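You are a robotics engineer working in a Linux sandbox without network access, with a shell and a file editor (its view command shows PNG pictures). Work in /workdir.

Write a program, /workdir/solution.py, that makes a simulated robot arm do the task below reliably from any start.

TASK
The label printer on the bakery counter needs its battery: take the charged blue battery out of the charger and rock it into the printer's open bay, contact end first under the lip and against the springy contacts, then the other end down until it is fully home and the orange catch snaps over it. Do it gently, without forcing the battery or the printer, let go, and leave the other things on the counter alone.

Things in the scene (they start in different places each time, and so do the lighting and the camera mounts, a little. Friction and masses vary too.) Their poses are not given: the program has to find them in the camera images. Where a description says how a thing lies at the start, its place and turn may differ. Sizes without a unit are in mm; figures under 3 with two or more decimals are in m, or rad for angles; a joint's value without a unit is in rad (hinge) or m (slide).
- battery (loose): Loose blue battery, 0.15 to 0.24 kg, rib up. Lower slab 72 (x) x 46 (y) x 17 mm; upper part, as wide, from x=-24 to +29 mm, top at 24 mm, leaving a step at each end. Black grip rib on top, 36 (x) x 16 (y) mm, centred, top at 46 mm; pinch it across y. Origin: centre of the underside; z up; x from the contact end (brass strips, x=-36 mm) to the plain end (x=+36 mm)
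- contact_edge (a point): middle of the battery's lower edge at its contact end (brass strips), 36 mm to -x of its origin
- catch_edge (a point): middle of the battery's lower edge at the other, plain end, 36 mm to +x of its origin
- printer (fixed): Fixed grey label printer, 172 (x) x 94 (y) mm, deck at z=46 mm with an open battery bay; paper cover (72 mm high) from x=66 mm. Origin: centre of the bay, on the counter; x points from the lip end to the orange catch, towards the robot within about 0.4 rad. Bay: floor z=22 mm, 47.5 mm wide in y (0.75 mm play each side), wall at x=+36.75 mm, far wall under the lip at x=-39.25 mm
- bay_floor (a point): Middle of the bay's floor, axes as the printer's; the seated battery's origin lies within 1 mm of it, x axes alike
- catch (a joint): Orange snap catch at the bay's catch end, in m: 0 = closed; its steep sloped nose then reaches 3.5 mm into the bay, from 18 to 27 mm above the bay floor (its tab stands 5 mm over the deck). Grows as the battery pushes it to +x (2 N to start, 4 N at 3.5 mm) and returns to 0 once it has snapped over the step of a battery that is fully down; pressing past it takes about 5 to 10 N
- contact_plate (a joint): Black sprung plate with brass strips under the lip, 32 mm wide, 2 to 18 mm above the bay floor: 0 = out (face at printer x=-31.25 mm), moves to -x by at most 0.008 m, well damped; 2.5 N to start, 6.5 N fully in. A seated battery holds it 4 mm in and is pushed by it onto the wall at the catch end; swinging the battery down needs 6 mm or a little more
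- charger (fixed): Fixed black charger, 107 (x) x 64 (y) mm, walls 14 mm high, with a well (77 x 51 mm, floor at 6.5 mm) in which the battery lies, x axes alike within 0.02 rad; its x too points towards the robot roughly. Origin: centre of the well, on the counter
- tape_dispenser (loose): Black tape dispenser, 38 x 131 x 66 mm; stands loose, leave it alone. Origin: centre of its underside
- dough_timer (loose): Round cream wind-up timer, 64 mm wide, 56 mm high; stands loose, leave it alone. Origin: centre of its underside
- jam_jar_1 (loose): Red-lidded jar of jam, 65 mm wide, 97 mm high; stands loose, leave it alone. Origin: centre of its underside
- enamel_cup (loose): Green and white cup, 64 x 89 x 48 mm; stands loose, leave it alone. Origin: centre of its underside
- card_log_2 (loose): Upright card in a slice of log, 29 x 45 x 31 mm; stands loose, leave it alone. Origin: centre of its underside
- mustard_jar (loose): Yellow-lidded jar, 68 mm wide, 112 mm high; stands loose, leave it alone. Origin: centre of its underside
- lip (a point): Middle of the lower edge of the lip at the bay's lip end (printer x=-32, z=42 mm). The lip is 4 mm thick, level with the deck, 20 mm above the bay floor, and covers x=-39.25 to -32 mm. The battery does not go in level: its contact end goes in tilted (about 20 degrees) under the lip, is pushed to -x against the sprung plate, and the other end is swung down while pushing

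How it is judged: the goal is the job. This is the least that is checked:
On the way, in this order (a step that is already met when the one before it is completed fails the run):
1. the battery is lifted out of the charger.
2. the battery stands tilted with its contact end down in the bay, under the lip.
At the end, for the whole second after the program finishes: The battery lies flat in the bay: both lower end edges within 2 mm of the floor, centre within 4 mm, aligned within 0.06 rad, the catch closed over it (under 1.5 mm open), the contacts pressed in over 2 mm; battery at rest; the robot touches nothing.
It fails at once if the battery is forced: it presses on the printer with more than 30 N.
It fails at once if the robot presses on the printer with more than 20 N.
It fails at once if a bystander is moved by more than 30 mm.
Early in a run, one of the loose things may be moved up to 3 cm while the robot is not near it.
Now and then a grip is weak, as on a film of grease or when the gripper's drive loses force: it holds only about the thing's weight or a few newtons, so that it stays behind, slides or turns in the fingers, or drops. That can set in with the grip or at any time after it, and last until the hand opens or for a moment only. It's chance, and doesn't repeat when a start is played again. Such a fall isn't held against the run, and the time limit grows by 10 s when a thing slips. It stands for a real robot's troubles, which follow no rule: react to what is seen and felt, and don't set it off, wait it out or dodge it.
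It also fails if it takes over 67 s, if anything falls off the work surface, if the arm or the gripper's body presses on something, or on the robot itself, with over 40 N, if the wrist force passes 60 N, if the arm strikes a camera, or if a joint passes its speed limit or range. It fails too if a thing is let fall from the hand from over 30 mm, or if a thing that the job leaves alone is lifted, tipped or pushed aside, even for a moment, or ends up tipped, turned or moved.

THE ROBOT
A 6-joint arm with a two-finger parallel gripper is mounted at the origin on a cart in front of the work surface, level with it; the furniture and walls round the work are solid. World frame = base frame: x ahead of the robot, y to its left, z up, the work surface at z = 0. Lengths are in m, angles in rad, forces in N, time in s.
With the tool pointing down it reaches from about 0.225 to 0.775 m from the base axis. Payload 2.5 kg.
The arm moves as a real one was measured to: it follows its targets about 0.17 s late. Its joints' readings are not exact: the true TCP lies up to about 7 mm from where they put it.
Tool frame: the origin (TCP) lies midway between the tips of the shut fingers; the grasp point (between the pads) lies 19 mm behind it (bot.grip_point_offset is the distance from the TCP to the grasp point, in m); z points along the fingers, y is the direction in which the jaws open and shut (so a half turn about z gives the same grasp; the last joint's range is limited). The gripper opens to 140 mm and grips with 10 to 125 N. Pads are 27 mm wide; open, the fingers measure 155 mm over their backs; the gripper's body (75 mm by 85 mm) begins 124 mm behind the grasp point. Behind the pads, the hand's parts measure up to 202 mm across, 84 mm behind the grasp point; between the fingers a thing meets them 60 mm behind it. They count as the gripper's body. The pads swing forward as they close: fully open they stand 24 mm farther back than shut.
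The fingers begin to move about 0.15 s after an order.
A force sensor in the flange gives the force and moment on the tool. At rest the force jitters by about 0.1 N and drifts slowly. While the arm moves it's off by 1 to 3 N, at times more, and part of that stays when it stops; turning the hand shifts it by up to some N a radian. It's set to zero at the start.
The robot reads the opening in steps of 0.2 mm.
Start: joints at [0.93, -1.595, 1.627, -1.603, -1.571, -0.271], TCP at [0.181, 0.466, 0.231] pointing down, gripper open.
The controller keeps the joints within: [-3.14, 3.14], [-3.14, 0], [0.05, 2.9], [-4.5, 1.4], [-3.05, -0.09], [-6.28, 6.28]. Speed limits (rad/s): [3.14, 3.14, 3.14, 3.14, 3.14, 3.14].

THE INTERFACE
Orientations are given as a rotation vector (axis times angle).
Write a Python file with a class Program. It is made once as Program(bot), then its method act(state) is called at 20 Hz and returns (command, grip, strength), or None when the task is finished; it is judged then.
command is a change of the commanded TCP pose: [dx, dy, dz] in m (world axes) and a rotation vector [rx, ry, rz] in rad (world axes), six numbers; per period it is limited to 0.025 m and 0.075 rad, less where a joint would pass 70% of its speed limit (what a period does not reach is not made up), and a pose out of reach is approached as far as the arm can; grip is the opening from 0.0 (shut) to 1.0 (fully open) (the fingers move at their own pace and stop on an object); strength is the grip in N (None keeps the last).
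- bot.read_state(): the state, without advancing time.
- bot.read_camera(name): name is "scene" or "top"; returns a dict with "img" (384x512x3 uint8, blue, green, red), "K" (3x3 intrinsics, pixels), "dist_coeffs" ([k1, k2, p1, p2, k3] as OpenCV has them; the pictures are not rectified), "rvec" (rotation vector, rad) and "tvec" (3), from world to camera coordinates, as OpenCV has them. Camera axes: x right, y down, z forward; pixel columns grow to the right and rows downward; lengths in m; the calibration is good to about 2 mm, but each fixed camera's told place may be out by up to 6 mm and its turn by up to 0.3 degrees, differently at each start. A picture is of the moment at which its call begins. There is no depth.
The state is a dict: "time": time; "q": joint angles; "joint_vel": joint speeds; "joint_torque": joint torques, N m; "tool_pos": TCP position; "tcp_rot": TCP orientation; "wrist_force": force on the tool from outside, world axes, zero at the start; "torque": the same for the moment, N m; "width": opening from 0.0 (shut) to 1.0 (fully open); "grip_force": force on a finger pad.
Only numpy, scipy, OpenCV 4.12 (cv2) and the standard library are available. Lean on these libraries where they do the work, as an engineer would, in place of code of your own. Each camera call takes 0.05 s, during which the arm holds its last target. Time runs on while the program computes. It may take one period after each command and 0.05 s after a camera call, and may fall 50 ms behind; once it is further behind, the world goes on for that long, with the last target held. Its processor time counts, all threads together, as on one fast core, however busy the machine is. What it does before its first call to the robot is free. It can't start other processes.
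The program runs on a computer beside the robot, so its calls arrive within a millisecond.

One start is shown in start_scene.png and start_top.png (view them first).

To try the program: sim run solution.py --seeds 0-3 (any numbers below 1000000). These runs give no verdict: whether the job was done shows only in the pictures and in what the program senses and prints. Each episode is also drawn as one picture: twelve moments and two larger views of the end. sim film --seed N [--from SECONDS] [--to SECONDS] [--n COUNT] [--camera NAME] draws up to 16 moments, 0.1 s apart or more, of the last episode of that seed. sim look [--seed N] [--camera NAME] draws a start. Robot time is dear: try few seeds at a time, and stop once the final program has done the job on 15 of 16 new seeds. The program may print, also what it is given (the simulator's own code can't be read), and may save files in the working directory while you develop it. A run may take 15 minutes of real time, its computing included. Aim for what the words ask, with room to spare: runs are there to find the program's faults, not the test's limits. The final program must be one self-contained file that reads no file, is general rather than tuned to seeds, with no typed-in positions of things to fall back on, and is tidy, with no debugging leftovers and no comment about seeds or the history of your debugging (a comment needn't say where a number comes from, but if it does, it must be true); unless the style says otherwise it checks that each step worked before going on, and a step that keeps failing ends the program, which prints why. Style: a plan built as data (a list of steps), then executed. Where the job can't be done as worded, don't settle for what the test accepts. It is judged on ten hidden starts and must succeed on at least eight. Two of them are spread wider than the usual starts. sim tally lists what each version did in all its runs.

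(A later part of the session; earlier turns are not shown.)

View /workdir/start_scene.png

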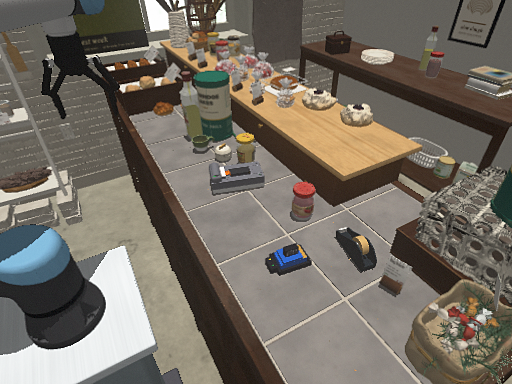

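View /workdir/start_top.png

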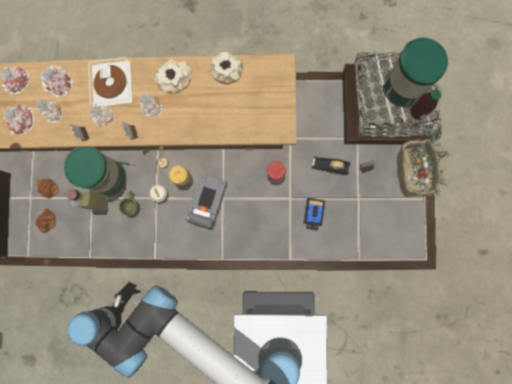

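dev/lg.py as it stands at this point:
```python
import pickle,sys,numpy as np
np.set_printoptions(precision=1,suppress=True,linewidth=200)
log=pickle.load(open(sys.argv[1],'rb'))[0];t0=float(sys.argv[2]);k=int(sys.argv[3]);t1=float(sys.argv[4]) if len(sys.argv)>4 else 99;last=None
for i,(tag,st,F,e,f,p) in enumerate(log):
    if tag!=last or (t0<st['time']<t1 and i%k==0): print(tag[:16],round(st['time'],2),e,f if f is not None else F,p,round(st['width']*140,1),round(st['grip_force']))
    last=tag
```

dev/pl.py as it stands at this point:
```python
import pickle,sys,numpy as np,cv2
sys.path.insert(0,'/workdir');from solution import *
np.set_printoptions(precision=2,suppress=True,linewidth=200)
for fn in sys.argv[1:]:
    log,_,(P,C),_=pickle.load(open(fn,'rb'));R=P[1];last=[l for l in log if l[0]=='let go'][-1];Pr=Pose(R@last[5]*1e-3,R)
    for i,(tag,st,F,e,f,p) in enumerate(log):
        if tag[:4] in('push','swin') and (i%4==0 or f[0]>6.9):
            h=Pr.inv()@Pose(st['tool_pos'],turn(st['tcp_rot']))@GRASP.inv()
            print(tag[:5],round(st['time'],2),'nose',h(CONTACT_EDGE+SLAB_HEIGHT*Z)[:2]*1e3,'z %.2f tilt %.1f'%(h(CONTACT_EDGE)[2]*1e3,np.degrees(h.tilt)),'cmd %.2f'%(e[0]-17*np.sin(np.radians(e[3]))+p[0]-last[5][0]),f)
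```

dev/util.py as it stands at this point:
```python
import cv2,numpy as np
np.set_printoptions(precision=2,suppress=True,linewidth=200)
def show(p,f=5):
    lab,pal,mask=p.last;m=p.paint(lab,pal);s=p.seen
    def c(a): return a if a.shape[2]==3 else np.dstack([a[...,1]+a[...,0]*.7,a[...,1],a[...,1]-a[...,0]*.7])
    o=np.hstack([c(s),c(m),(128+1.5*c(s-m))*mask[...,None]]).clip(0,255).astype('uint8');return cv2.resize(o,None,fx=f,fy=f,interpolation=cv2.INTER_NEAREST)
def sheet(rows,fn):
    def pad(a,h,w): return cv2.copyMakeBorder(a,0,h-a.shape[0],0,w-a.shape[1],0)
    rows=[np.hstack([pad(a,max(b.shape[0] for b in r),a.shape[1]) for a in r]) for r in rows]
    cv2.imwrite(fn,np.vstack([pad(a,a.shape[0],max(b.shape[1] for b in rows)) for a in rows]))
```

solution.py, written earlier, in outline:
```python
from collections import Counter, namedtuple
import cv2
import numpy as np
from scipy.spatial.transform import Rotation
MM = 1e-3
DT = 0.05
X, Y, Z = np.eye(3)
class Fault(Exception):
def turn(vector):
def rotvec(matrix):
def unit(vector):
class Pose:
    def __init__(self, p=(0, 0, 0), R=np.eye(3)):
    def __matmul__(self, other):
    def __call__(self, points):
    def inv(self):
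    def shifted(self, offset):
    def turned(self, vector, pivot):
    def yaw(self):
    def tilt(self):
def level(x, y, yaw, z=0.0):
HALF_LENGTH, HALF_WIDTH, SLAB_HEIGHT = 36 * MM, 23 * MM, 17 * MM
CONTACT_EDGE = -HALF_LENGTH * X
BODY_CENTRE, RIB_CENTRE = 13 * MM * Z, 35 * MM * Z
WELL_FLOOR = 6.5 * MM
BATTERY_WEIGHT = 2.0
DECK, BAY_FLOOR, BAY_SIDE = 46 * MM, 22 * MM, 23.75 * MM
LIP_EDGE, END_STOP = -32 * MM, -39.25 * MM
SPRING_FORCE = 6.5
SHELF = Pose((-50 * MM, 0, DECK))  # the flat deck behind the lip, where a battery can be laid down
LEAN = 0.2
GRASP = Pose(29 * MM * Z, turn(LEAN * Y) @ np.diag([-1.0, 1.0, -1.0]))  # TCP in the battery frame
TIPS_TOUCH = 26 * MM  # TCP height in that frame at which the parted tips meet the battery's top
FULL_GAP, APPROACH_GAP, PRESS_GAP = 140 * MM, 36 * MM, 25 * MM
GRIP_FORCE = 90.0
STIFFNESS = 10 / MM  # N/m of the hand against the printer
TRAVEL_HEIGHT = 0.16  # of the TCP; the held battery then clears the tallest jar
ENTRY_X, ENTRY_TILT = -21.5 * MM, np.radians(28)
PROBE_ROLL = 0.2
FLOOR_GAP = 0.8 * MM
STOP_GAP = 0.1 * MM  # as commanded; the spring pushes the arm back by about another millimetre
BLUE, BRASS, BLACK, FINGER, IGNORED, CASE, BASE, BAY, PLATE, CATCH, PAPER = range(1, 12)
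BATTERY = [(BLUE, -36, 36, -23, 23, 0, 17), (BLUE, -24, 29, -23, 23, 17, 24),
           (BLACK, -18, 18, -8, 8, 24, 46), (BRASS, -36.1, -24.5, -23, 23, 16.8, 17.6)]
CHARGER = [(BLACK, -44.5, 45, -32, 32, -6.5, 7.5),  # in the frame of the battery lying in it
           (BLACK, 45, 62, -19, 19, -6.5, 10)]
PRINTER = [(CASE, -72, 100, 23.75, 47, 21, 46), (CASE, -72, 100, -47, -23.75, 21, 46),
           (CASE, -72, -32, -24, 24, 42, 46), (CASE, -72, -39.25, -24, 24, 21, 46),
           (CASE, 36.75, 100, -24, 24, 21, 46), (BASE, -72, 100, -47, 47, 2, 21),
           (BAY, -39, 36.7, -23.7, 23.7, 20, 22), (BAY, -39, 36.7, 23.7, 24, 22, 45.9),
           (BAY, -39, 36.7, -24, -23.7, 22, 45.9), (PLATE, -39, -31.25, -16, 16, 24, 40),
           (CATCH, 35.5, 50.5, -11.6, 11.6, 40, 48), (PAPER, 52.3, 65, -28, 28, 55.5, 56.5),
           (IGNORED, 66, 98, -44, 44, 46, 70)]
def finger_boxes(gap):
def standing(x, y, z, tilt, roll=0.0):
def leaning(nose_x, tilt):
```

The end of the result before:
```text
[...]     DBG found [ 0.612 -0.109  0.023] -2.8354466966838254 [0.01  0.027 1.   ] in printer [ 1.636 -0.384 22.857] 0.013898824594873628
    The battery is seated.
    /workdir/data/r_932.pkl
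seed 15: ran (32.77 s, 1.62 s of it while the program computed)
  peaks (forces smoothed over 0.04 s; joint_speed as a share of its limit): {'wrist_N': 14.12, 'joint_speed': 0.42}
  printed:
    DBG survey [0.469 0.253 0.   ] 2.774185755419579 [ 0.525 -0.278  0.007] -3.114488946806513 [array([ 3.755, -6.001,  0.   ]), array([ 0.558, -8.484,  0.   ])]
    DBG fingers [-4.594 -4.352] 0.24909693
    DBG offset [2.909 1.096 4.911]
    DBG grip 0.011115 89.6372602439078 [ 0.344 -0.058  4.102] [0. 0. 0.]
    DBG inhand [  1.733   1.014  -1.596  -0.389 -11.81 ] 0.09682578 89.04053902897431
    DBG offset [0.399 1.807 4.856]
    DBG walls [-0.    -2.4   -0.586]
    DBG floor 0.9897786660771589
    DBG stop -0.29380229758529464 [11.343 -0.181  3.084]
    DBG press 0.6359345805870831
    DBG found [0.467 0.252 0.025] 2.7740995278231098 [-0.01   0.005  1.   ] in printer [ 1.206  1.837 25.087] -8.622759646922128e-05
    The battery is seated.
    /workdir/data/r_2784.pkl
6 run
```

```bash
cd /workdir; python3 dev/lg.py data/r_1979.pkl 6.5 1 10.0;  python3 dev/lg.py data/r_1979.pkl 17.5 1 20.2 | grep -E "^(grip|lift|set|feel)" | sed -n 5,70p; for f in 1003 2098 3314 932 2784; do python3 dev/pl.py data/r_$f.pkl | grep swing | awk 'NR%3==0'; echo; done
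```

```bash
cd /workdir; sim film --seed 12 --from 5 --to 10.5 --n 12
```

```text
survey the count 0.0 None [0. 0. 0.] None 140.0 0
reach over the b 0.05 None [-0.4 -0.3 -0. ] None 140.0 0
sight the finger 5.33 None [ 0.  -0.2  0.1] None 36.1 0
feel the battery 5.38 None [-0.3  0.3  0.3] None 36.1 0
feel the battery 6.53 None [-0.1 -0.1 -0. ] None 36.1 0
feel the battery 6.58 None [-0.1 -0.1 -0.2] None 36.1 0
feel the battery 6.62 None [ 0.3 -0.3 -0.3] None 36.1 0
feel the battery 6.67 None [ 0.2 -0.1  0.2] None 36.1 0
feel the battery 6.72 None [ 0.2 -0.2  0.1] None 36.1 0
feel the battery 6.78 None [ 0.2 -0.   0.7] None 36.1 0
feel the battery 6.83 None [ 0.  -0.   0.2] None 36.1 0
feel the battery 6.88 None [0.6 0.3 0.1] None 36.1 0
feel the battery 6.92 None [0.4 0.  0.4] None 36.1 0
feel the battery 6.97 None [0.2 0.  0.3] None 36.1 0
feel the battery 7.03 None [0.3 0.3 0.6] None 36.1 0
feel the battery 7.08 None [0.4 0.2 0.2] None 36.1 0
feel the battery 7.12 None [0.2 0.3 0.5] None 36.1 0
feel the battery 7.17 None [-0.  -0.2  0.1] None 36.1 0
feel the battery 7.22 None [ 0.2 -0.   0.3] None 36.1 0
feel the battery 7.28 None [0.2 0.1 0.3] None 36.1 0
feel the battery 7.33 None [-0.2 -0.2  0.3] None 36.1 0
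feel the battery 7.38 None [-0.2  0.   0.1] None 36.1 0
feel the battery 7.42 None [-0.1 -0.2  0.5] None 36.1 0
feel the battery 7.47 None [-0.1 -0.   0.5] None 36.1 0
feel the battery 7.53 None [-0.1 -0.2  0.1] None 36.1 0
feel the battery 7.58 None [ 0.1 -0.2  0.1] None 36.1 0
grip the rib 7.62 None [-0.9 -0.   4.1] None 36.1 2
grip the rib 7.67 None [-3.2 -0.4  7.9] None 36.1 4
grip the rib 7.72 None [-2.4 -0.3  4.6] None 36.1 2
grip the rib 7.78 None [-0.2 -0.1  0.1] None 36.1 0
grip the rib 7.83 None [ 0.4  0.3 -0. ] None 36.1 0
grip the rib 7.88 None [ 0.7 -0.  -0.4] None 36.1 0
grip the rib 7.92 None [ 0.  -0.1  0.2] None 36.1 0
grip the rib 7.97 None [ 0.3 -0.2 -0.1] None 36.1 0
grip the rib 8.03 None [ 0.1 -0.3 -0.3] None 36.1 0
grip the rib 8.07 None [-0.1  0.  -0. ] None 36.1 0
grip the rib 8.12 None [ 0.   0.4 -0.4] None 36.1 0
grip the rib 8.18 None [ 0.2  0.1 -0.2] None 26.0 0
grip the rib 8.22 None [7.  7.5 1.7] None 14.2 31
grip the rib 8.28 None [5.7 6.2 1.2] None 11.1 90
grip the rib 8.32 None [5.2 5.9 0.9] None 11.1 90
grip the rib 8.38 None [4.6 5.6 1.5] None 11.1 90
grip the rib 8.43 None [4.1 5.6 1.8] None 11.1 90
grip the rib 8.47 None [3.4 5.2 2.4] None 11.1 90
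grip the rib 8.53 None [4.2 4.4 0.3] None 12.7 61
grip the rib 8.57 None [3.8 3.9 0.5] None 13.2 52
grip the rib 8.62 None [3.4 4.  1.2] None 13.3 50
grip the rib 8.68 None [3.2 3.9 1.1] None 13.3 50
grip the rib 8.72 None [3.2 3.7 1.3] None 13.3 50
lift the battery 8.78 [  40.1 -349.2    6.8    0. ] [-1.9 -4.1  3. ] [-584.2   21.6    5.3] 13.3 50
lift the battery 8.82 [  40.1 -349.2    7.7    0. ] [-1.7 -4.   3.5] [-584.2   21.6    5.3] 13.3 50
lift the battery 8.88 [  40.1 -349.2    9.1    0. ] [-2.2 -3.6  2. ] [-584.2   21.6    5.3] 13.3 50
lift the battery 8.93 [  40.1 -349.2   10.9    0. ] [-2.7 -3.9 -1. ] [-584.2   21.6    5.3] 13.3 50
lift the battery 8.97 [  40.1 -349.2   13.     0. ] [-2.2 -4.  -1.4] [-584.2   21.6    5.3] 13.3 49
lift the battery 9.03 [  40.1 -349.2   15.3    0. ] [-2.3 -4.1 -1.4] [-584.2   21.6    5.3] 13.3 49
lift the battery 9.07 [  40.1 -349.2   17.8    0. ] [-2.2 -4.  -1.3] [-584.2   21.6    5.3] 13.3 47
lift the battery 9.12 [  40.1 -349.2   20.2    0. ] [-2.2 -2.8 -1.1] [-584.2   21.6    5.3] 13.3 46
lift the battery 9.18 [  40.1 -349.2   22.7    0. ] [-1.7 -2.3 -1.3] [-584.2   21.6    5.3] 13.3 44
lift the battery 9.22 [  40.1 -349.2   25.     0. ] [-1.3 -1.7 -0.8] [-584.2   21.6    5.3] 13.3 42
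lift the battery 9.28 [  40.1 -349.2   27.1    0. ] [-0.8 -1.4 -0.5] [-584.2   21.6    5.3] 13.3 39
lift the battery 9.32 [  40.1 -349.2   28.9    0. ] [-0.5 -0.8 -0.2] [-584.2   21.6    5.3] 13.3 36
lift the battery 9.38 [  40.1 -349.2   30.3    0. ] [ 0.3 -0.3 -0.7] [-584.2   21.6    5.3] 12.1 47
lift the battery 9.43 [  40.1 -349.2   31.2    0. ] [ 0.3  0.2 -0.5] [-584.2   21.6    5.3] 11.1 49
set the battery  9.47 [  40.1 -349.3   26.4    0. ] [  2.3 -11.2  15.9] [-584.2   21.6    5.3] 7.2 26
let go 9.53 [  40.1 -349.3   26.4    0. ] [-1.8 -2.6  5.2] [-584.2   21.6    5.3] 0.3 2
let go 9.57 [  40.1 -349.3   26.4    0. ] [-0.2 -0.1  2.2] [-584.2   21.6    5.3] 0.0 0
let go 9.62 [  40.1 -349.3   26.4    0. ] [-0.2 -0.4  2. ] [-584.2   21.6    5.3] 0.0 0
let go 9.68 [  40.1 -349.3   26.4    0. ] [-0.2 -0.1  1.8] [-584.2   21.6    5.3] 0.0 0
let go 9.72 [  40.1 -349.3   26.4    0. ] [-0.2  0.2  1.8] [-584.2   21.6    5.3] 9.9 0
let go 9.78 [  40.1 -349.3   26.4    0. ] [ 0.3 -0.4  1.9] [-584.2   21.6    5.3] 22.4 0
let go 9.82 [  40.1 -349.3   26.4    0. ] [-0.  0.  2.] [-584.2   21.6    5.3] 25.0 0
let go 9.88 [  40.1 -349.3   26.4    0. ] [ 0.2 -0.   2.1] [-584.2   21.6    5.3] 25.0 0
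let go 9.93 [  40.1 -349.3   26.4    0. ] [-0.   0.2  1.8] [-584.2   21.6    5.3] 25.0 0
let go 9.97 [  40.1 -349.3   26.4    0. ] [ 0.2 -0.2  1.7] [-584.2   21.6    5.3] 25.0 0
stand back 10.18 [  40.3 -349.4   27.4    0. ] [0. 0. 0.] [-584.2   21.6    5.3] 25.0 0
find the battery 12.47 [ 309.6 -455.7  165.7   -0. ] [ 0.9  0.1 -0.6] [-584.2   21.6    5.3] 36.1 0
reach over the b 12.53 [ 307.9 -455.1  165.6   -0. ] [ 0.5  0.  -0.4] [-584.2   21.6    5.3] 36.1 0
sight the finger 15.35 [  42.1 -346.8   51.5    0. ] [0.  0.3 0.3] [-584.2   21.6    5.3] 36.1 0
feel the battery 15.4 [  42.1 -346.8   49.9    0. ] [-0.3 -0.1 -0.3] [-584.2   21.6    5.3] 36.1 0
grip the rib 18.02 [  41.9 -346.8    4.2    0. ] [ 0.7 -0.3  3.1] [-584.2   21.6    5.3] 36.1 1
lift the battery 19.12 [  41.4 -348.6    6.8    0. ] [ 1.5 -5.7 11.4] [-584.5   21.6    5.3] 11.1 90
set the battery  19.32 [  41.1 -349.5    7.9   -0. ] [-3.2 -5.3 -0.5] [-584.5   21.6    5.3] 11.1 89
let go 19.93 [  41.1 -349.5    7.7   -0. ] [2.4 0.2 5.4] [-584.5   21.6    5.3] 11.1 90
stand back 20.57 [  41.3 -349.5    8.5   -0. ] [-0.1 -0.  -0.1] [-584.5   21.6    5.3] 25.0 0
find the battery 22.98 [ 309.8 -455.7  165.7   -0. ] [0.6 0.4 0.1] [-584.5   21.6    5.3] 36.1 0
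reach over the b 23.02 [ 308.2 -455.   165.6   -0. ] [0.7 0.7 0.3] [-584.5   21.6    5.3] 36.1 0
sight the finger 25.98 [  42.  -346.8   51.5   -0. ] [-0.1 -0.1  0.1] [-584.5   21.6    5.3] 36.1 0
feel the battery 26.03 [  42.  -346.8   49.9   -0. ] [0.2 0.1 0.1] [-584.5   21.6    5.3] 36.1 0
grip the rib 28.69 [  42.  -346.4    4.1   -0. ] [0.7 0.3 3.7] [-584.5   21.6    5.3] 36.1 2
lift the battery 29.79 [  41.3 -348.8    6.8   -0. ] [ 1.2 -5.9 11.3] [-584.5   22.1    5.3] 11.1 90
feel the battery 15.4 [  42.1 -346.8   49.9    0. ] [-0.3 -0.1 -0.3] [-584.2   21.6    5.3] 36.1 0
feel the battery 17.52 [  41.9 -346.8    5.5    0. ] [-0.3 -0.3  0.4] [-584.2   21.6    5.3] 36.1 0
feel the battery 17.57 [  41.9 -346.8    5.1    0. ] [-0.2 -0.4  0.2] [-584.2   21.6    5.3] 36.1 0
feel the battery 17.62 [  41.9 -346.8    4.7    0. ] [-0.1 -0.3  0. ] [-584.2   21.6    5.3] 36.1 0
feel the battery 17.68 [  41.9 -346.8    4.3    0. ] [-0.3 -0.   0.3] [-584.2   21.6    5.3] 36.1 0
feel the battery 17.73 [  41.9 -346.8    3.9    0. ] [-0.1  0.  -0.3] [-584.2   21.6    5.3] 36.1 0
feel the battery 17.77 [  41.9 -346.8    3.5    0. ] [-0.2 -0.   0.1] [-584.2   21.6    5.3] 36.1 0
feel the battery 17.82 [  41.9 -346.8    3.1    0. ] [-0.4  0.1 -0.2] [-584.2   21.6    5.3] 36.1 0
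feel the battery 17.88 [  41.9 -346.8    2.7    0. ] [0.1 0.  0.1] [-584.2   21.6    5.3] 36.1 0
feel the battery 17.93 [  41.9 -346.8    2.3    0. ] [ 0.1 -0.2  0.4] [-584.2   21.6    5.3] 36.1 0
feel the battery 17.98 [  41.9 -346.8    1.9    0. ] [-0.3  0.   0.4] [-584.2   21.6    5.3] 36.1 0
grip the rib 18.02 [  41.9 -346.8    4.2    0. ] [ 0.7 -0.3  3.1] [-584.2   21.6    5.3] 36.1 1
grip the rib 18.07 [  41.9 -346.8    5.2    0. ] [2.4 0.5 6.7] [-584.2   21.6    5.3] 36.1 3
grip the rib 18.12 [  41.9 -346.8    5.9    0. ] [1.6 0.8 3.7] [-584.2   21.6    5.3] 36.1 2
grip the rib 18.18 [  41.9 -346.8    6.5    0. ] [-0.2 -0.1  0.1] [-584.2   21.6    5.3] 36.1 0
grip the rib 18.23 [  41.9 -346.8    6.5    0. ] [-0.2 -0.4  0.1] [-584.2   21.6    5.3] 36.1 0
grip the rib 18.27 [  41.9 -346.8    6.5    0. ] [-0.2 -0.5 -0. ] [-584.2   21.6    5.3] 36.1 0
grip the rib 18.32 [  41.9 -346.8    6.5    0. ] [ 0.1 -0.4  0.1] [-584.2   21.6    5.3] 36.1 0
grip the rib 18.38 [  41.9 -346.8    6.5    0. ] [-0.2 -0.1 -0.1] [-584.2   21.6    5.3] 36.1 0
grip the rib 18.43 [  41.9 -346.8    6.5    0. ] [ 0.2 -0.1  0.4] [-584.2   21.6    5.3] 36.1 0
grip the rib 18.48 [  41.9 -346.8    6.5    0. ] [-0.2 -0.3  0.4] [-584.2   21.6    5.3] 36.1 0
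grip the rib 18.52 [  41.9 -346.8    6.5    0. ] [-0.2 -0.2 -0. ] [-584.2   21.6    5.3] 26.0 0
grip the rib 18.57 [  41.8 -347.     6.5    0. ] [ -3.8 -11.9   2.4] [-584.2   21.6    5.3] 14.4 30
grip the rib 18.62 [  41.7 -347.3    6.5    0. ] [ -3.8 -12.7   4.5] [-584.2   21.6    5.3] 11.1 90
grip the rib 18.68 [  41.6 -347.5    6.5    0. ] [ -4.1 -12.2   4.7] [-584.2   21.6    5.3] 11.1 90
grip the rib 18.73 [  41.5 -347.7    6.5    0. ] [ -3.4 -12.2   5.5] [-584.2   21.6    5.3] 11.1 90
grip the rib 18.77 [  41.5 -347.9    6.5    0. ] [ -2.6 -11.3   5.9] [-584.2   21.6    5.3] 11.1 90
grip the rib 18.82 [  41.4 -348.1    6.5    0. ] [ -2.  -10.7   6.3] [-584.2   21.6    5.3] 11.1 90
grip the rib 18.88 [  41.3 -348.2    6.5    0. ] [-1.2 -9.5  7. ] [-584.2   21.6    5.3] 11.1 90
grip the rib 18.93 [  41.3 -348.4    6.5    0. ] [-0.9 -8.5  7.7] [-584.2   21.6    5.3] 11.1 90
grip the rib 18.98 [  41.2 -348.5    6.5    0. ] [-0.5 -7.9  8.2] [-584.2   21.6    5.3] 11.1 90
grip the rib 19.02 [  41.2 -348.6    6.5    0. ] [ 0.2 -7.   8.5] [-584.2   21.6    5.3] 11.1 90
grip the rib 19.07 [  41.2 -348.7    6.5    0. ] [ 1.  -6.1  9. ] [-584.2   21.6    5.3] 11.1 90
lift the battery 19.12 [  41.4 -348.6    6.8    0. ] [ 1.5 -5.7 11.4] [-584.5   21.6    5.3] 11.1 90
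lift the battery 19.18 [  41.4 -348.6    7.6    0. ] [ 1.9 -5.4 11.7] [-584.5   21.6    5.3] 11.1 90
lift the battery 19.23 [  41.4 -348.6    8.8    0. ] [ 1.2 -5.1 10.3] [-584.5   21.6    5.3] 11.1 90
lift the battery 19.27 [  41.4 -348.6   10.4    0. ] [-0.2 -4.6  6.6] [-584.5   21.6    5.3] 11.1 90
set the battery  19.32 [  41.1 -349.5    7.9   -0. ] [-3.2 -5.3 -0.5] [-584.5   21.6    5.3] 11.1 89
set the battery  19.38 [  41.1 -349.5    7.9   -0. ] [-3.  -5.7 -1.7] [-584.5   21.6    5.3] 11.1 89
set the battery  19.43 [  41.1 -349.5    7.9   -0. ] [-2.4 -4.6 -0.6] [-584.5   21.6    5.3] 11.1 89
set the battery  19.48 [  41.1 -349.5    7.9   -0. ] [-1.3 -3.6  0.9] [-584.5   21.6    5.3] 11.1 89
set the battery  19.52 [  41.1 -349.5    7.9   -0. ] [-1.2 -2.9  0.3] [-584.5   21.6    5.3] 11.1 89
set the battery  19.57 [  41.1 -349.5    7.9   -0. ] [-1.  -2.6  0.7] [-584.5   21.6    5.3] 11.1 89
set the battery  19.62 [  41.1 -349.5    7.9   -0. ] [-1.  -2.4  0.5] [-584.5   21.6    5.3] 11.1 89
set the battery  19.68 [  41.1 -349.5    7.9   -0. ] [-0.8 -2.7  0.5] [-584.5   21.6    5.3] 11.1 89
set the battery  19.73 [  41.1 -349.5    7.9   -0. ] [-1.1 -2.5  0.5] [-584.5   21.6    5.3] 11.1 89
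set the battery  19.77 [  41.1 -349.5    7.4   -0. ] [-0.   0.   0.2] [-584.5   21.6    5.3] 11.1 89
set the battery  19.82 [  41.1 -349.5    6.9   -0. ] [0.2 0.2 0.2] [-584.5   21.6    5.3] 11.1 89
set the battery  19.88 [  41.1 -349.5    6.4   -0. ] [0.7 0.4 1.5] [-584.5   21.6    5.3] 11.1 90
feel the battery 26.03 [  42.  -346.8   49.9   -0. ] [0.2 0.1 0.1] [-584.5   21.6    5.3] 36.1 0
grip the rib 28.69 [  42.  -346.4    4.1   -0. ] [0.7 0.3 3.7] [-584.5   21.6    5.3] 36.1 2
lift the battery 29.79 [  41.3 -348.8    6.8   -0. ] [ 1.2 -5.9 11.3] [-584.5   22.1    5.3] 11.1 90
swing 21.12 nose [-39.54  -0.04] z 22.30 tilt 28.2 cmd -39.29 [9.48 0.39 1.56]
swing 21.52 nose [-38.05   0.02] z 22.18 tilt 26.8 cmd -39.15 [ 5.34 -0.53 -1.9 ]
swing 22.12 nose [-37.93   0.02] z 22.11 tilt 21.5 cmd -39.15 [ 5.24 -0.1  -1.23]
swing 22.72 nose [-38.35  -0.01] z 22.32 tilt 16.0 cmd -39.15 [ 3.51 -0.55  1.09]
swing 23.32 nose [-38.38  -0.06] z 22.27 tilt 10.6 cmd -39.15 [ 3.51 -0.57  0.62]
swing 23.92 nose [-38.13  -0.12] z 22.02 tilt 5.2 cmd -39.15 [ 4.61 -1.13  0.08]
swing 24.52 nose [-37.8   -0.18] z 21.97 tilt 0.4 cmd -37.70 [ 4.53 -0.64 -0.18]

swing 23.7 nose [-39.52  -0.12] z 22.40 tilt 28.2 cmd -39.29 [9.78 0.65 1.65]
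swing 24.15 nose [-38.04  -0.03] z 22.23 tilt 26.4 cmd -39.15 [ 5.57  0.   -1.84]
swing 24.75 nose [-37.93  -0.02] z 22.11 tilt 21.0 cmd -39.15 [ 6.22  0.88 -1.86]
swing 25.35 nose [-38.46  -0.04] z 22.44 tilt 15.5 cmd -39.15 [3.95 1.43 3.  ]
swing 25.95 nose [-38.42  -0.11] z 22.34 tilt 10.1 cmd -39.15 [ 4.55 -0.09  0.31]
swing 26.55 nose [-38.28  -0.17] z 22.21 tilt 4.7 cmd -39.15 [ 6.35  0.05 -0.51]
swing 26.8 nose [-38.18  -0.22] z 22.17 tilt 2.5 cmd -39.15 [7.29 0.06 0.68]
swing 26.95 nose [-38.15  -0.22] z 22.14 tilt 1.1 cmd -38.79 [7.68 0.03 0.52]
swing 27.1 nose [-37.9   -0.27] z 22.20 tilt 0.3 cmd -37.70 [ 7.17 -0.3   0.1 ]

swing 23.0 nose [-41.28   0.12] z 21.67 tilt 28.2 cmd -41.02 [9.62 1.98 2.74]
swing 23.4 nose [-39.92   0.14] z 21.62 tilt 26.8 cmd -40.88 [ 5.81  2.8  -0.44]
swing 24.0 nose [-39.73   0.2 ] z 21.54 tilt 21.6 cmd -40.88 [6.38 3.34 0.23]
swing 24.2 nose [-39.76   0.24] z 21.58 tilt 20.0 cmd -40.88 [7.27 3.41 1.75]
swing 24.35 nose [-39.75   0.26] z 21.63 tilt 18.8 cmd -40.88 [7.51 2.45 3.31]
swing 24.5 nose [-39.79   0.28] z 21.69 tilt 17.4 cmd -40.88 [8.12 3.32 5.2 ]
swing 24.8 nose [-40.01   0.31] z 21.87 tilt 14.7 cmd -40.88 [9.02 3.08 4.56]
swing 24.95 nose [-39.92   0.34] z 21.86 tilt 13.4 cmd -40.87 [10.22  2.22  8.83]
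swing 25.1 nose [-39.84   0.34] z 21.90 tilt 12.1 cmd -40.82 [11.6   2.46 10.75]
swing 25.25 nose [-39.77   0.35] z 21.97 tilt 11.4 cmd -40.75 [11.33  2.71 10.3 ]
swing 25.4 nose [-39.8    0.38] z 22.06 tilt 11.0 cmd -40.68 [11.51  2.56 10.68]
swing 25.55 nose [-39.76   0.39] z 22.11 tilt 10.6 cmd -40.64 [10.67  2.93  9.54]
swing 25.7 nose [-39.65   0.36] z 22.07 tilt 10.0 cmd -40.60 [11.39  2.71  9.95]
swing 25.85 nose [-39.58   0.36] z 22.11 tilt 9.2 cmd -40.52 [11.71  2.64  9.97]
swing 26.0 nose [-39.53   0.39] z 22.16 tilt 8.7 cmd -40.44 [11.9   2.66  9.67]
swing 26.15 nose [-39.46   0.38] z 22.17 tilt 8.2 cmd -40.36 [11.72  2.65  9.63]
swing 26.3 nose [-39.39   0.39] z 22.20 tilt 7.7 cmd -40.27 [11.81  2.81  9.94]
swing 26.45 nose [-39.38   0.42] z 22.28 tilt 7.2 cmd -40.18 [11.7   2.91  9.77]
swing 26.6 nose [-39.32   0.42] z 22.30 tilt 6.8 cmd -40.12 [11.52  2.87  9.25]
swing 26.75 nose [-39.2    0.41] z 22.26 tilt 6.2 cmd -40.04 [11.89  3.21  9.33]
swing 26.9 nose [-39.15   0.42] z 22.29 tilt 5.6 cmd -39.96 [11.66  2.72  9.61]
swing 27.05 nose [-39.1    0.43] z 22.33 tilt 5.1 cmd -39.87 [12.2   2.94  9.61]
swing 27.2 nose [-39.09   0.46] z 22.40 tilt 4.6 cmd -39.81 [11.51  2.94  9.71]
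swing 27.35 nose [-38.99   0.44] z 22.37 tilt 4.1 cmd -39.74 [11.83  2.66  9.84]
swing 27.5 nose [-38.91   0.44] z 22.39 tilt 3.4 cmd -39.65 [11.79  2.63  9.46]
swing 27.65 nose [-38.89   0.48] z 22.44 tilt 3.0 cmd -39.58 [11.39  2.78  9.65]
swing 27.8 nose [-38.81   0.45] z 22.45 tilt 2.4 cmd -39.50 [11.76  2.88  9.46]
swing 27.95 nose [-38.74   0.46] z 22.46 tilt 1.8 cmd -39.42 [11.67  2.99  9.33]
swing 28.1 nose [-38.68   0.45] z 22.49 tilt 1.3 cmd -39.34 [11.63  3.06  8.99]
swing 28.25 nose [-38.62   0.47] z 22.50 tilt 0.8 cmd -39.25 [11.76  2.78  9.41]
swing 28.4 nose [-38.61   0.49] z 22.59 tilt 0.3 cmd -38.91 [11.97  3.01  9.38]
swing 28.55 nose [-38.48   0.51] z 22.62 tilt 0.1 cmd -37.94 [7.18 3.52 5.32]

swing 22.26 nose [-39.59   0.1 ] z 22.40 tilt 28.2 cmd -39.31 [10.74  0.05  2.5 ]
swing 22.61 nose [-38.27  -0.01] z 22.24 tilt 27.2 cmd -39.15 [ 5.73  0.84 -1.17]
swing 23.21 nose [-38.07  -0.04] z 22.09 tilt 21.9 cmd -39.15 [ 5.93  0.04 -1.9 ]
swing 23.81 nose [-38.43  -0.02] z 22.34 tilt 16.4 cmd -39.15 [ 3.88 -0.17  0.65]
swing 24.41 nose [-38.36   0.02] z 22.16 tilt 11.0 cmd -39.15 [ 3.87  0.57 -1.04]
swing 25.01 nose [-38.21   0.07] z 21.99 tilt 5.6 cmd -39.15 [ 3.87  0.42 -1.09]
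swing 25.61 nose [-37.86   0.12] z 21.79 tilt 0.5 cmd -38.06 [ 5.52  1.16 -2.18]

swing 23.25 nose [-39.47  -0.05] z 22.37 tilt 28.2 cmd -39.30 [10.   -0.33  1.86]
swing 23.6 nose [-38.11   0.04] z 22.29 tilt 27.2 cmd -39.15 [ 5.57 -0.7  -1.54]
swing 24.2 nose [-37.93   0.09] z 22.17 tilt 21.9 cmd -39.15 [ 5.4  -0.4  -0.97]
swing 24.8 nose [-38.33   0.03] z 22.37 tilt 16.4 cmd -39.15 [ 3.17 -0.36  1.13]
swing 25.4 nose [-38.35  -0.03] z 22.32 tilt 11.0 cmd -39.15 [ 3.93 -0.58  1.29]
swing 26.0 nose [-38.16  -0.11] z 22.30 tilt 5.6 cmd -39.15 [ 6.92 -0.4   4.28]
swing 26.15 nose [-38.13  -0.15] z 22.33 tilt 4.3 cmd -39.15 [ 7.74 -0.    5.33]
swing 26.3 nose [-38.15  -0.17] z 22.34 tilt 2.9 cmd -39.15 [7.36 0.34 5.85]
swing 26.45 nose [-38.18  -0.19] z 22.38 tilt 1.6 cmd -39.15 [8.14 0.37 6.5 ]
swing 26.6 nose [-38.07  -0.23] z 22.42 tilt 0.5 cmd -38.06 [8.01 0.69 6.76]
```

```text
picture: /workdir/pics/part_0_12.png
```

View /workdir/pics/part_0_12.png

```bash
cd /workdir; python3 dev/lg.py data/r_3314.pkl 7 4 14 | cut -c1-120; cat > dev/t4.py <<'E'
import sys;sys.path.insert(0,'/workdir');sys.path.insert(0,'/workdir/dev')
from solution import *;from util import *
import pickle
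rows=[]
for fn in sys.argv[1:]:
    log,shots,(P,C),sh=pickle.load(open(fn,'rb'));r=[]
    for tag,n,c,st in shots:
        if tag.startswith('sight'):
            p=Picture(n,c);u,v=p.project(st['tool_pos'])[0].astype(int)
            r.append(cv2.resize(c['img'][v-30:v+35,u-30:u+30],None,fx=7,fy=7,interpolation=cv2.INTER_NEAREST))
    rows.append(r)
sheet(rows,'dev/c.png')
E
python3 dev/t4.py data/r_1979.pkl data/r_3314.pkl data/r_2098.pkl
```

View /workdir/dev/c.png

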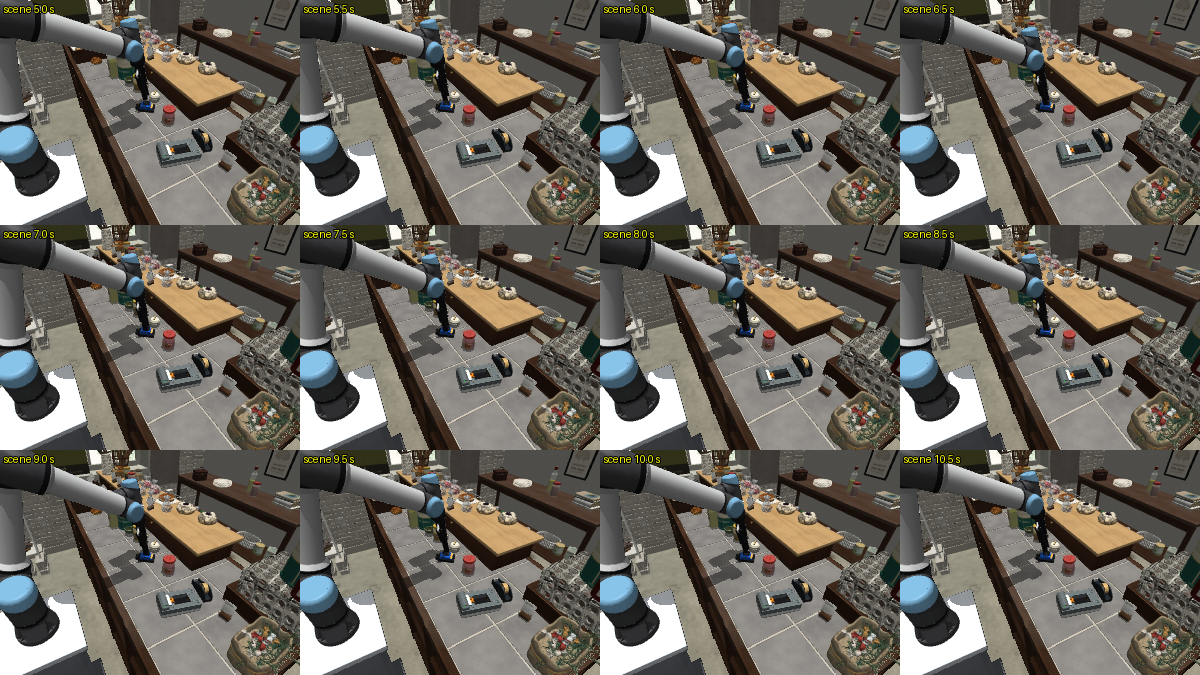

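```text
survey the count 0.0 None [0. 0. 0.] None 140.0 0
reach over the b 0.05 None [-0.3 -0.   0. ] None 140.0 0
sight the finger 5.03 None [ 0.  -0.2 -0. ] None 36.1 0
feel the battery 5.08 None [ 0.2 -0.3  0.2] None 36.1 0
feel the battery 7.02 None [ 0.1 -0.3  0.1] None 36.1 0
feel the battery 7.22 None [ 0.  -0.2 -0.2] None 36.1 0
grip the rib 7.37 None [-2.  -0.7  5.7] None 36.1 3
grip the rib 7.42 None [-3.7 -1.4  9.4] None 36.1 5
grip the rib 7.62 None [ 0.  -0.5 -0.1] None 36.1 0
grip the rib 7.82 None [ 0.3  0.1 -0.3] None 36.1 0
grip the rib 8.02 None [-0.6 -0.2  3.7] None 11.3 89
grip the rib 8.22 None [0.2 0.5 3. ] None 11.3 88
grip the rib 8.42 None [0.3 0.7 2.6] None 11.3 88
lift the battery 8.52 [ -29.7 -448.     6.8    0. ] [-0.3 -1.   4.8] [-494.9   30.2    5.5] 11.3 88
lift the battery 8.62 [ -29.7 -448.     8.8    0. ] [-0.8 -1.   3.5] [-494.9   30.2    5.5] 11.3 88
lift the battery 8.82 [ -29.7 -448.    16.7    0. ] [-0.   0.6 -0.7] [-494.9   30.2    5.5] 11.3 88
lift the battery 9.02 [ -29.7 -448.    25.7    0. ] [-0.6  0.1 -0.8] [-494.9   30.2    5.5] 11.3 88
lift the battery 9.22 [ -29.7 -448.    31.2    0. ] [-0.1  0.1 -0.3] [-494.9   30.2    5.5] 11.3 88
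lift the battery 9.42 [ -29.7 -448.    41.3    0. ] [-0.2  0.3 -0.3] [-494.9   30.2    5.5] 14.9 19
lift the battery 9.62 [ -29.7 -448.    73.8    0. ] [-0.3 -0.1 -0.9] [-494.9   30.2    5.5] 10.4 94
lift the battery 9.82 [ -29.7 -448.   109.     0. ] [ 0.5  0.5 -0.4] [-494.9   30.2    5.5] 10.4 94
lift the battery 10.02 [ -29.7 -448.   125.5    0. ] [-0.1 -0.1 -0.1] [-494.9   30.2    5.5] 10.4 94
carry it to the  10.07 [ -29.7 -447.4  125.5    0. ] [ 0.4 -0.4  0.2] [-494.9   30.2    5.5] 10.4 94
carry it to the  10.22 [ -29.7 -438.9  125.1    0.6] [-0.5 -0.3 -0.4] [-494.9   30.2    5.5] 10.4 94
carry it to the  10.42 [ -29.5 -413.6  124.2    2.1] [ 0.2 -0.4 -0.3] [-494.9   30.2    5.5] 10.4 95
carry it to the  10.62 [ -29.2 -375.6  122.8    4.5] [ 0.  -0.  -0.4] [-494.9   30.2    5.5] 10.4 95
carry it to the  10.82 [ -28.7 -328.   121.1    7.5] [ 0.2 -1.  -0.4] [-494.9   30.2    5.5] 10.4 95
carry it to the  11.02 [ -27.9 -274.2  119.2   10.9] [ 0.1 -0.5 -0.9] [-494.9   30.2    5.5] 10.4 95
carry it to the  11.22 [ -26.9 -217.4  117.4   14.4] [-1.2 -0.4 -0.2] [-494.9   30.2    5.5] 10.4 95
carry it to the  11.42 [ -25.7 -161.   115.8   18. ] [-1.6  1.   0.6] [-494.9   30.2    5.5] 10.4 95
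carry it to the  11.62 [ -24.5 -108.2  114.4   21.3] [-0.6  0.8 -0.6] [-494.9   30.2    5.5] 10.4 95
carry it to the  11.82 [-23.3 -62.4 113.3  24.1] [-1.   0.6 -0.5] [-494.9   30.2    5.5] 10.4 95
carry it to the  12.02 [-22.3 -27.  112.5  26.3] [-0.3  0.4 -0.8] [-494.9   30.2    5.5] 10.4 95
carry it to the  12.22 [-21.7  -5.3 112.1  27.7] [-0.6  0.5  0.1] [-494.9   30.2    5.5] 10.4 95
carry it to the  12.42 [-21.5  -0.  110.6  28. ] [-0.7  0.7  0.1] [-494.9   30.2    5.5] 10.4 95
carry it to the  12.62 [-21.5  -0.   88.   28. ] [-1.1  0.6  0.7] [-494.9   30.2    5.5] 10.4 95
carry it to the  12.82 [-21.5   0.   65.3  28. ] [-0.9  0.3  0. ] [-494.9   30.2    5.5] 10.4 95
carry it to the  13.02 [-21.5   0.   64.   28. ] [-0.7  0.6 -0.5] [-494.9   30.2    5.5] 10.4 95
carry it to the  13.22 [-21.5   0.   64.   28. ] [-0.5  1.1 -0.1] [-494.9   30.2    5.5] 10.4 95
sight the batter 13.27 [-21.5   0.   64.   28. ] [-0.4  0.9  0.4] [-494.9   30.2    5.5] 10.4 95
feel the bay's w 13.32 [-17.2  -0.3  63.5  28. ] [-0.7  0.8  0.2] [-499.2   30.5    5.8] 10.4 95
feel the bay's w 13.8 [-17.6   0.3  62.2  28. ] [-0.8  1.   0.3] [-499.2   30.5    5.8] 10.4 95
lower the contac 17.6 [-21.5  -0.1  43.6  27.5] [ 0.   2.5 -0.3] [-499.2   29.7    6.9] 10.4 95
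feel the bay's f 19.9 [-21.5   0.   25.   28. ] [-0.1  2.9  1.2] [-499.2   29.7    6.9] 10.4 95
push it under th 20.7 [-21.5   0.   21.8  28. ] [0.5 2.7 5.7] [-499.2   29.7    7.5] 10.4 95
swing it down 22.9 [-31.6   0.   22.8  28. ] [11.1  2.   3.8] [-500.3   29.7    7.5] 10.4 95
let go 28.85 [-36.3   0.   22.8   0. ] [4.8 4.1 2.7] [-498.6   29.8    8.2] 10.4 95
press it home 29.5 [-36.3   0.   22.5   0. ] [-0.   0.1  0. ] [-498.6   29.8    8.2] 25.0 0
stand back 31.25 [-36.1  -0.   16.    0. ] [ 5.5 -1.3 11. ] [-498.6   29.8    8.2] 25.0 5
find the battery 33.5 [ 139.  -150.5  162.8    0. ] [0.7 0.  0.2] [-498.6   29.8    8.2] 36.1 0
confirm that it  33.55 [ 139.  -150.5  162.8    0. ] [0.4 0.4 0.2] [-498.6   29.8    8.2] 36.1 0
```

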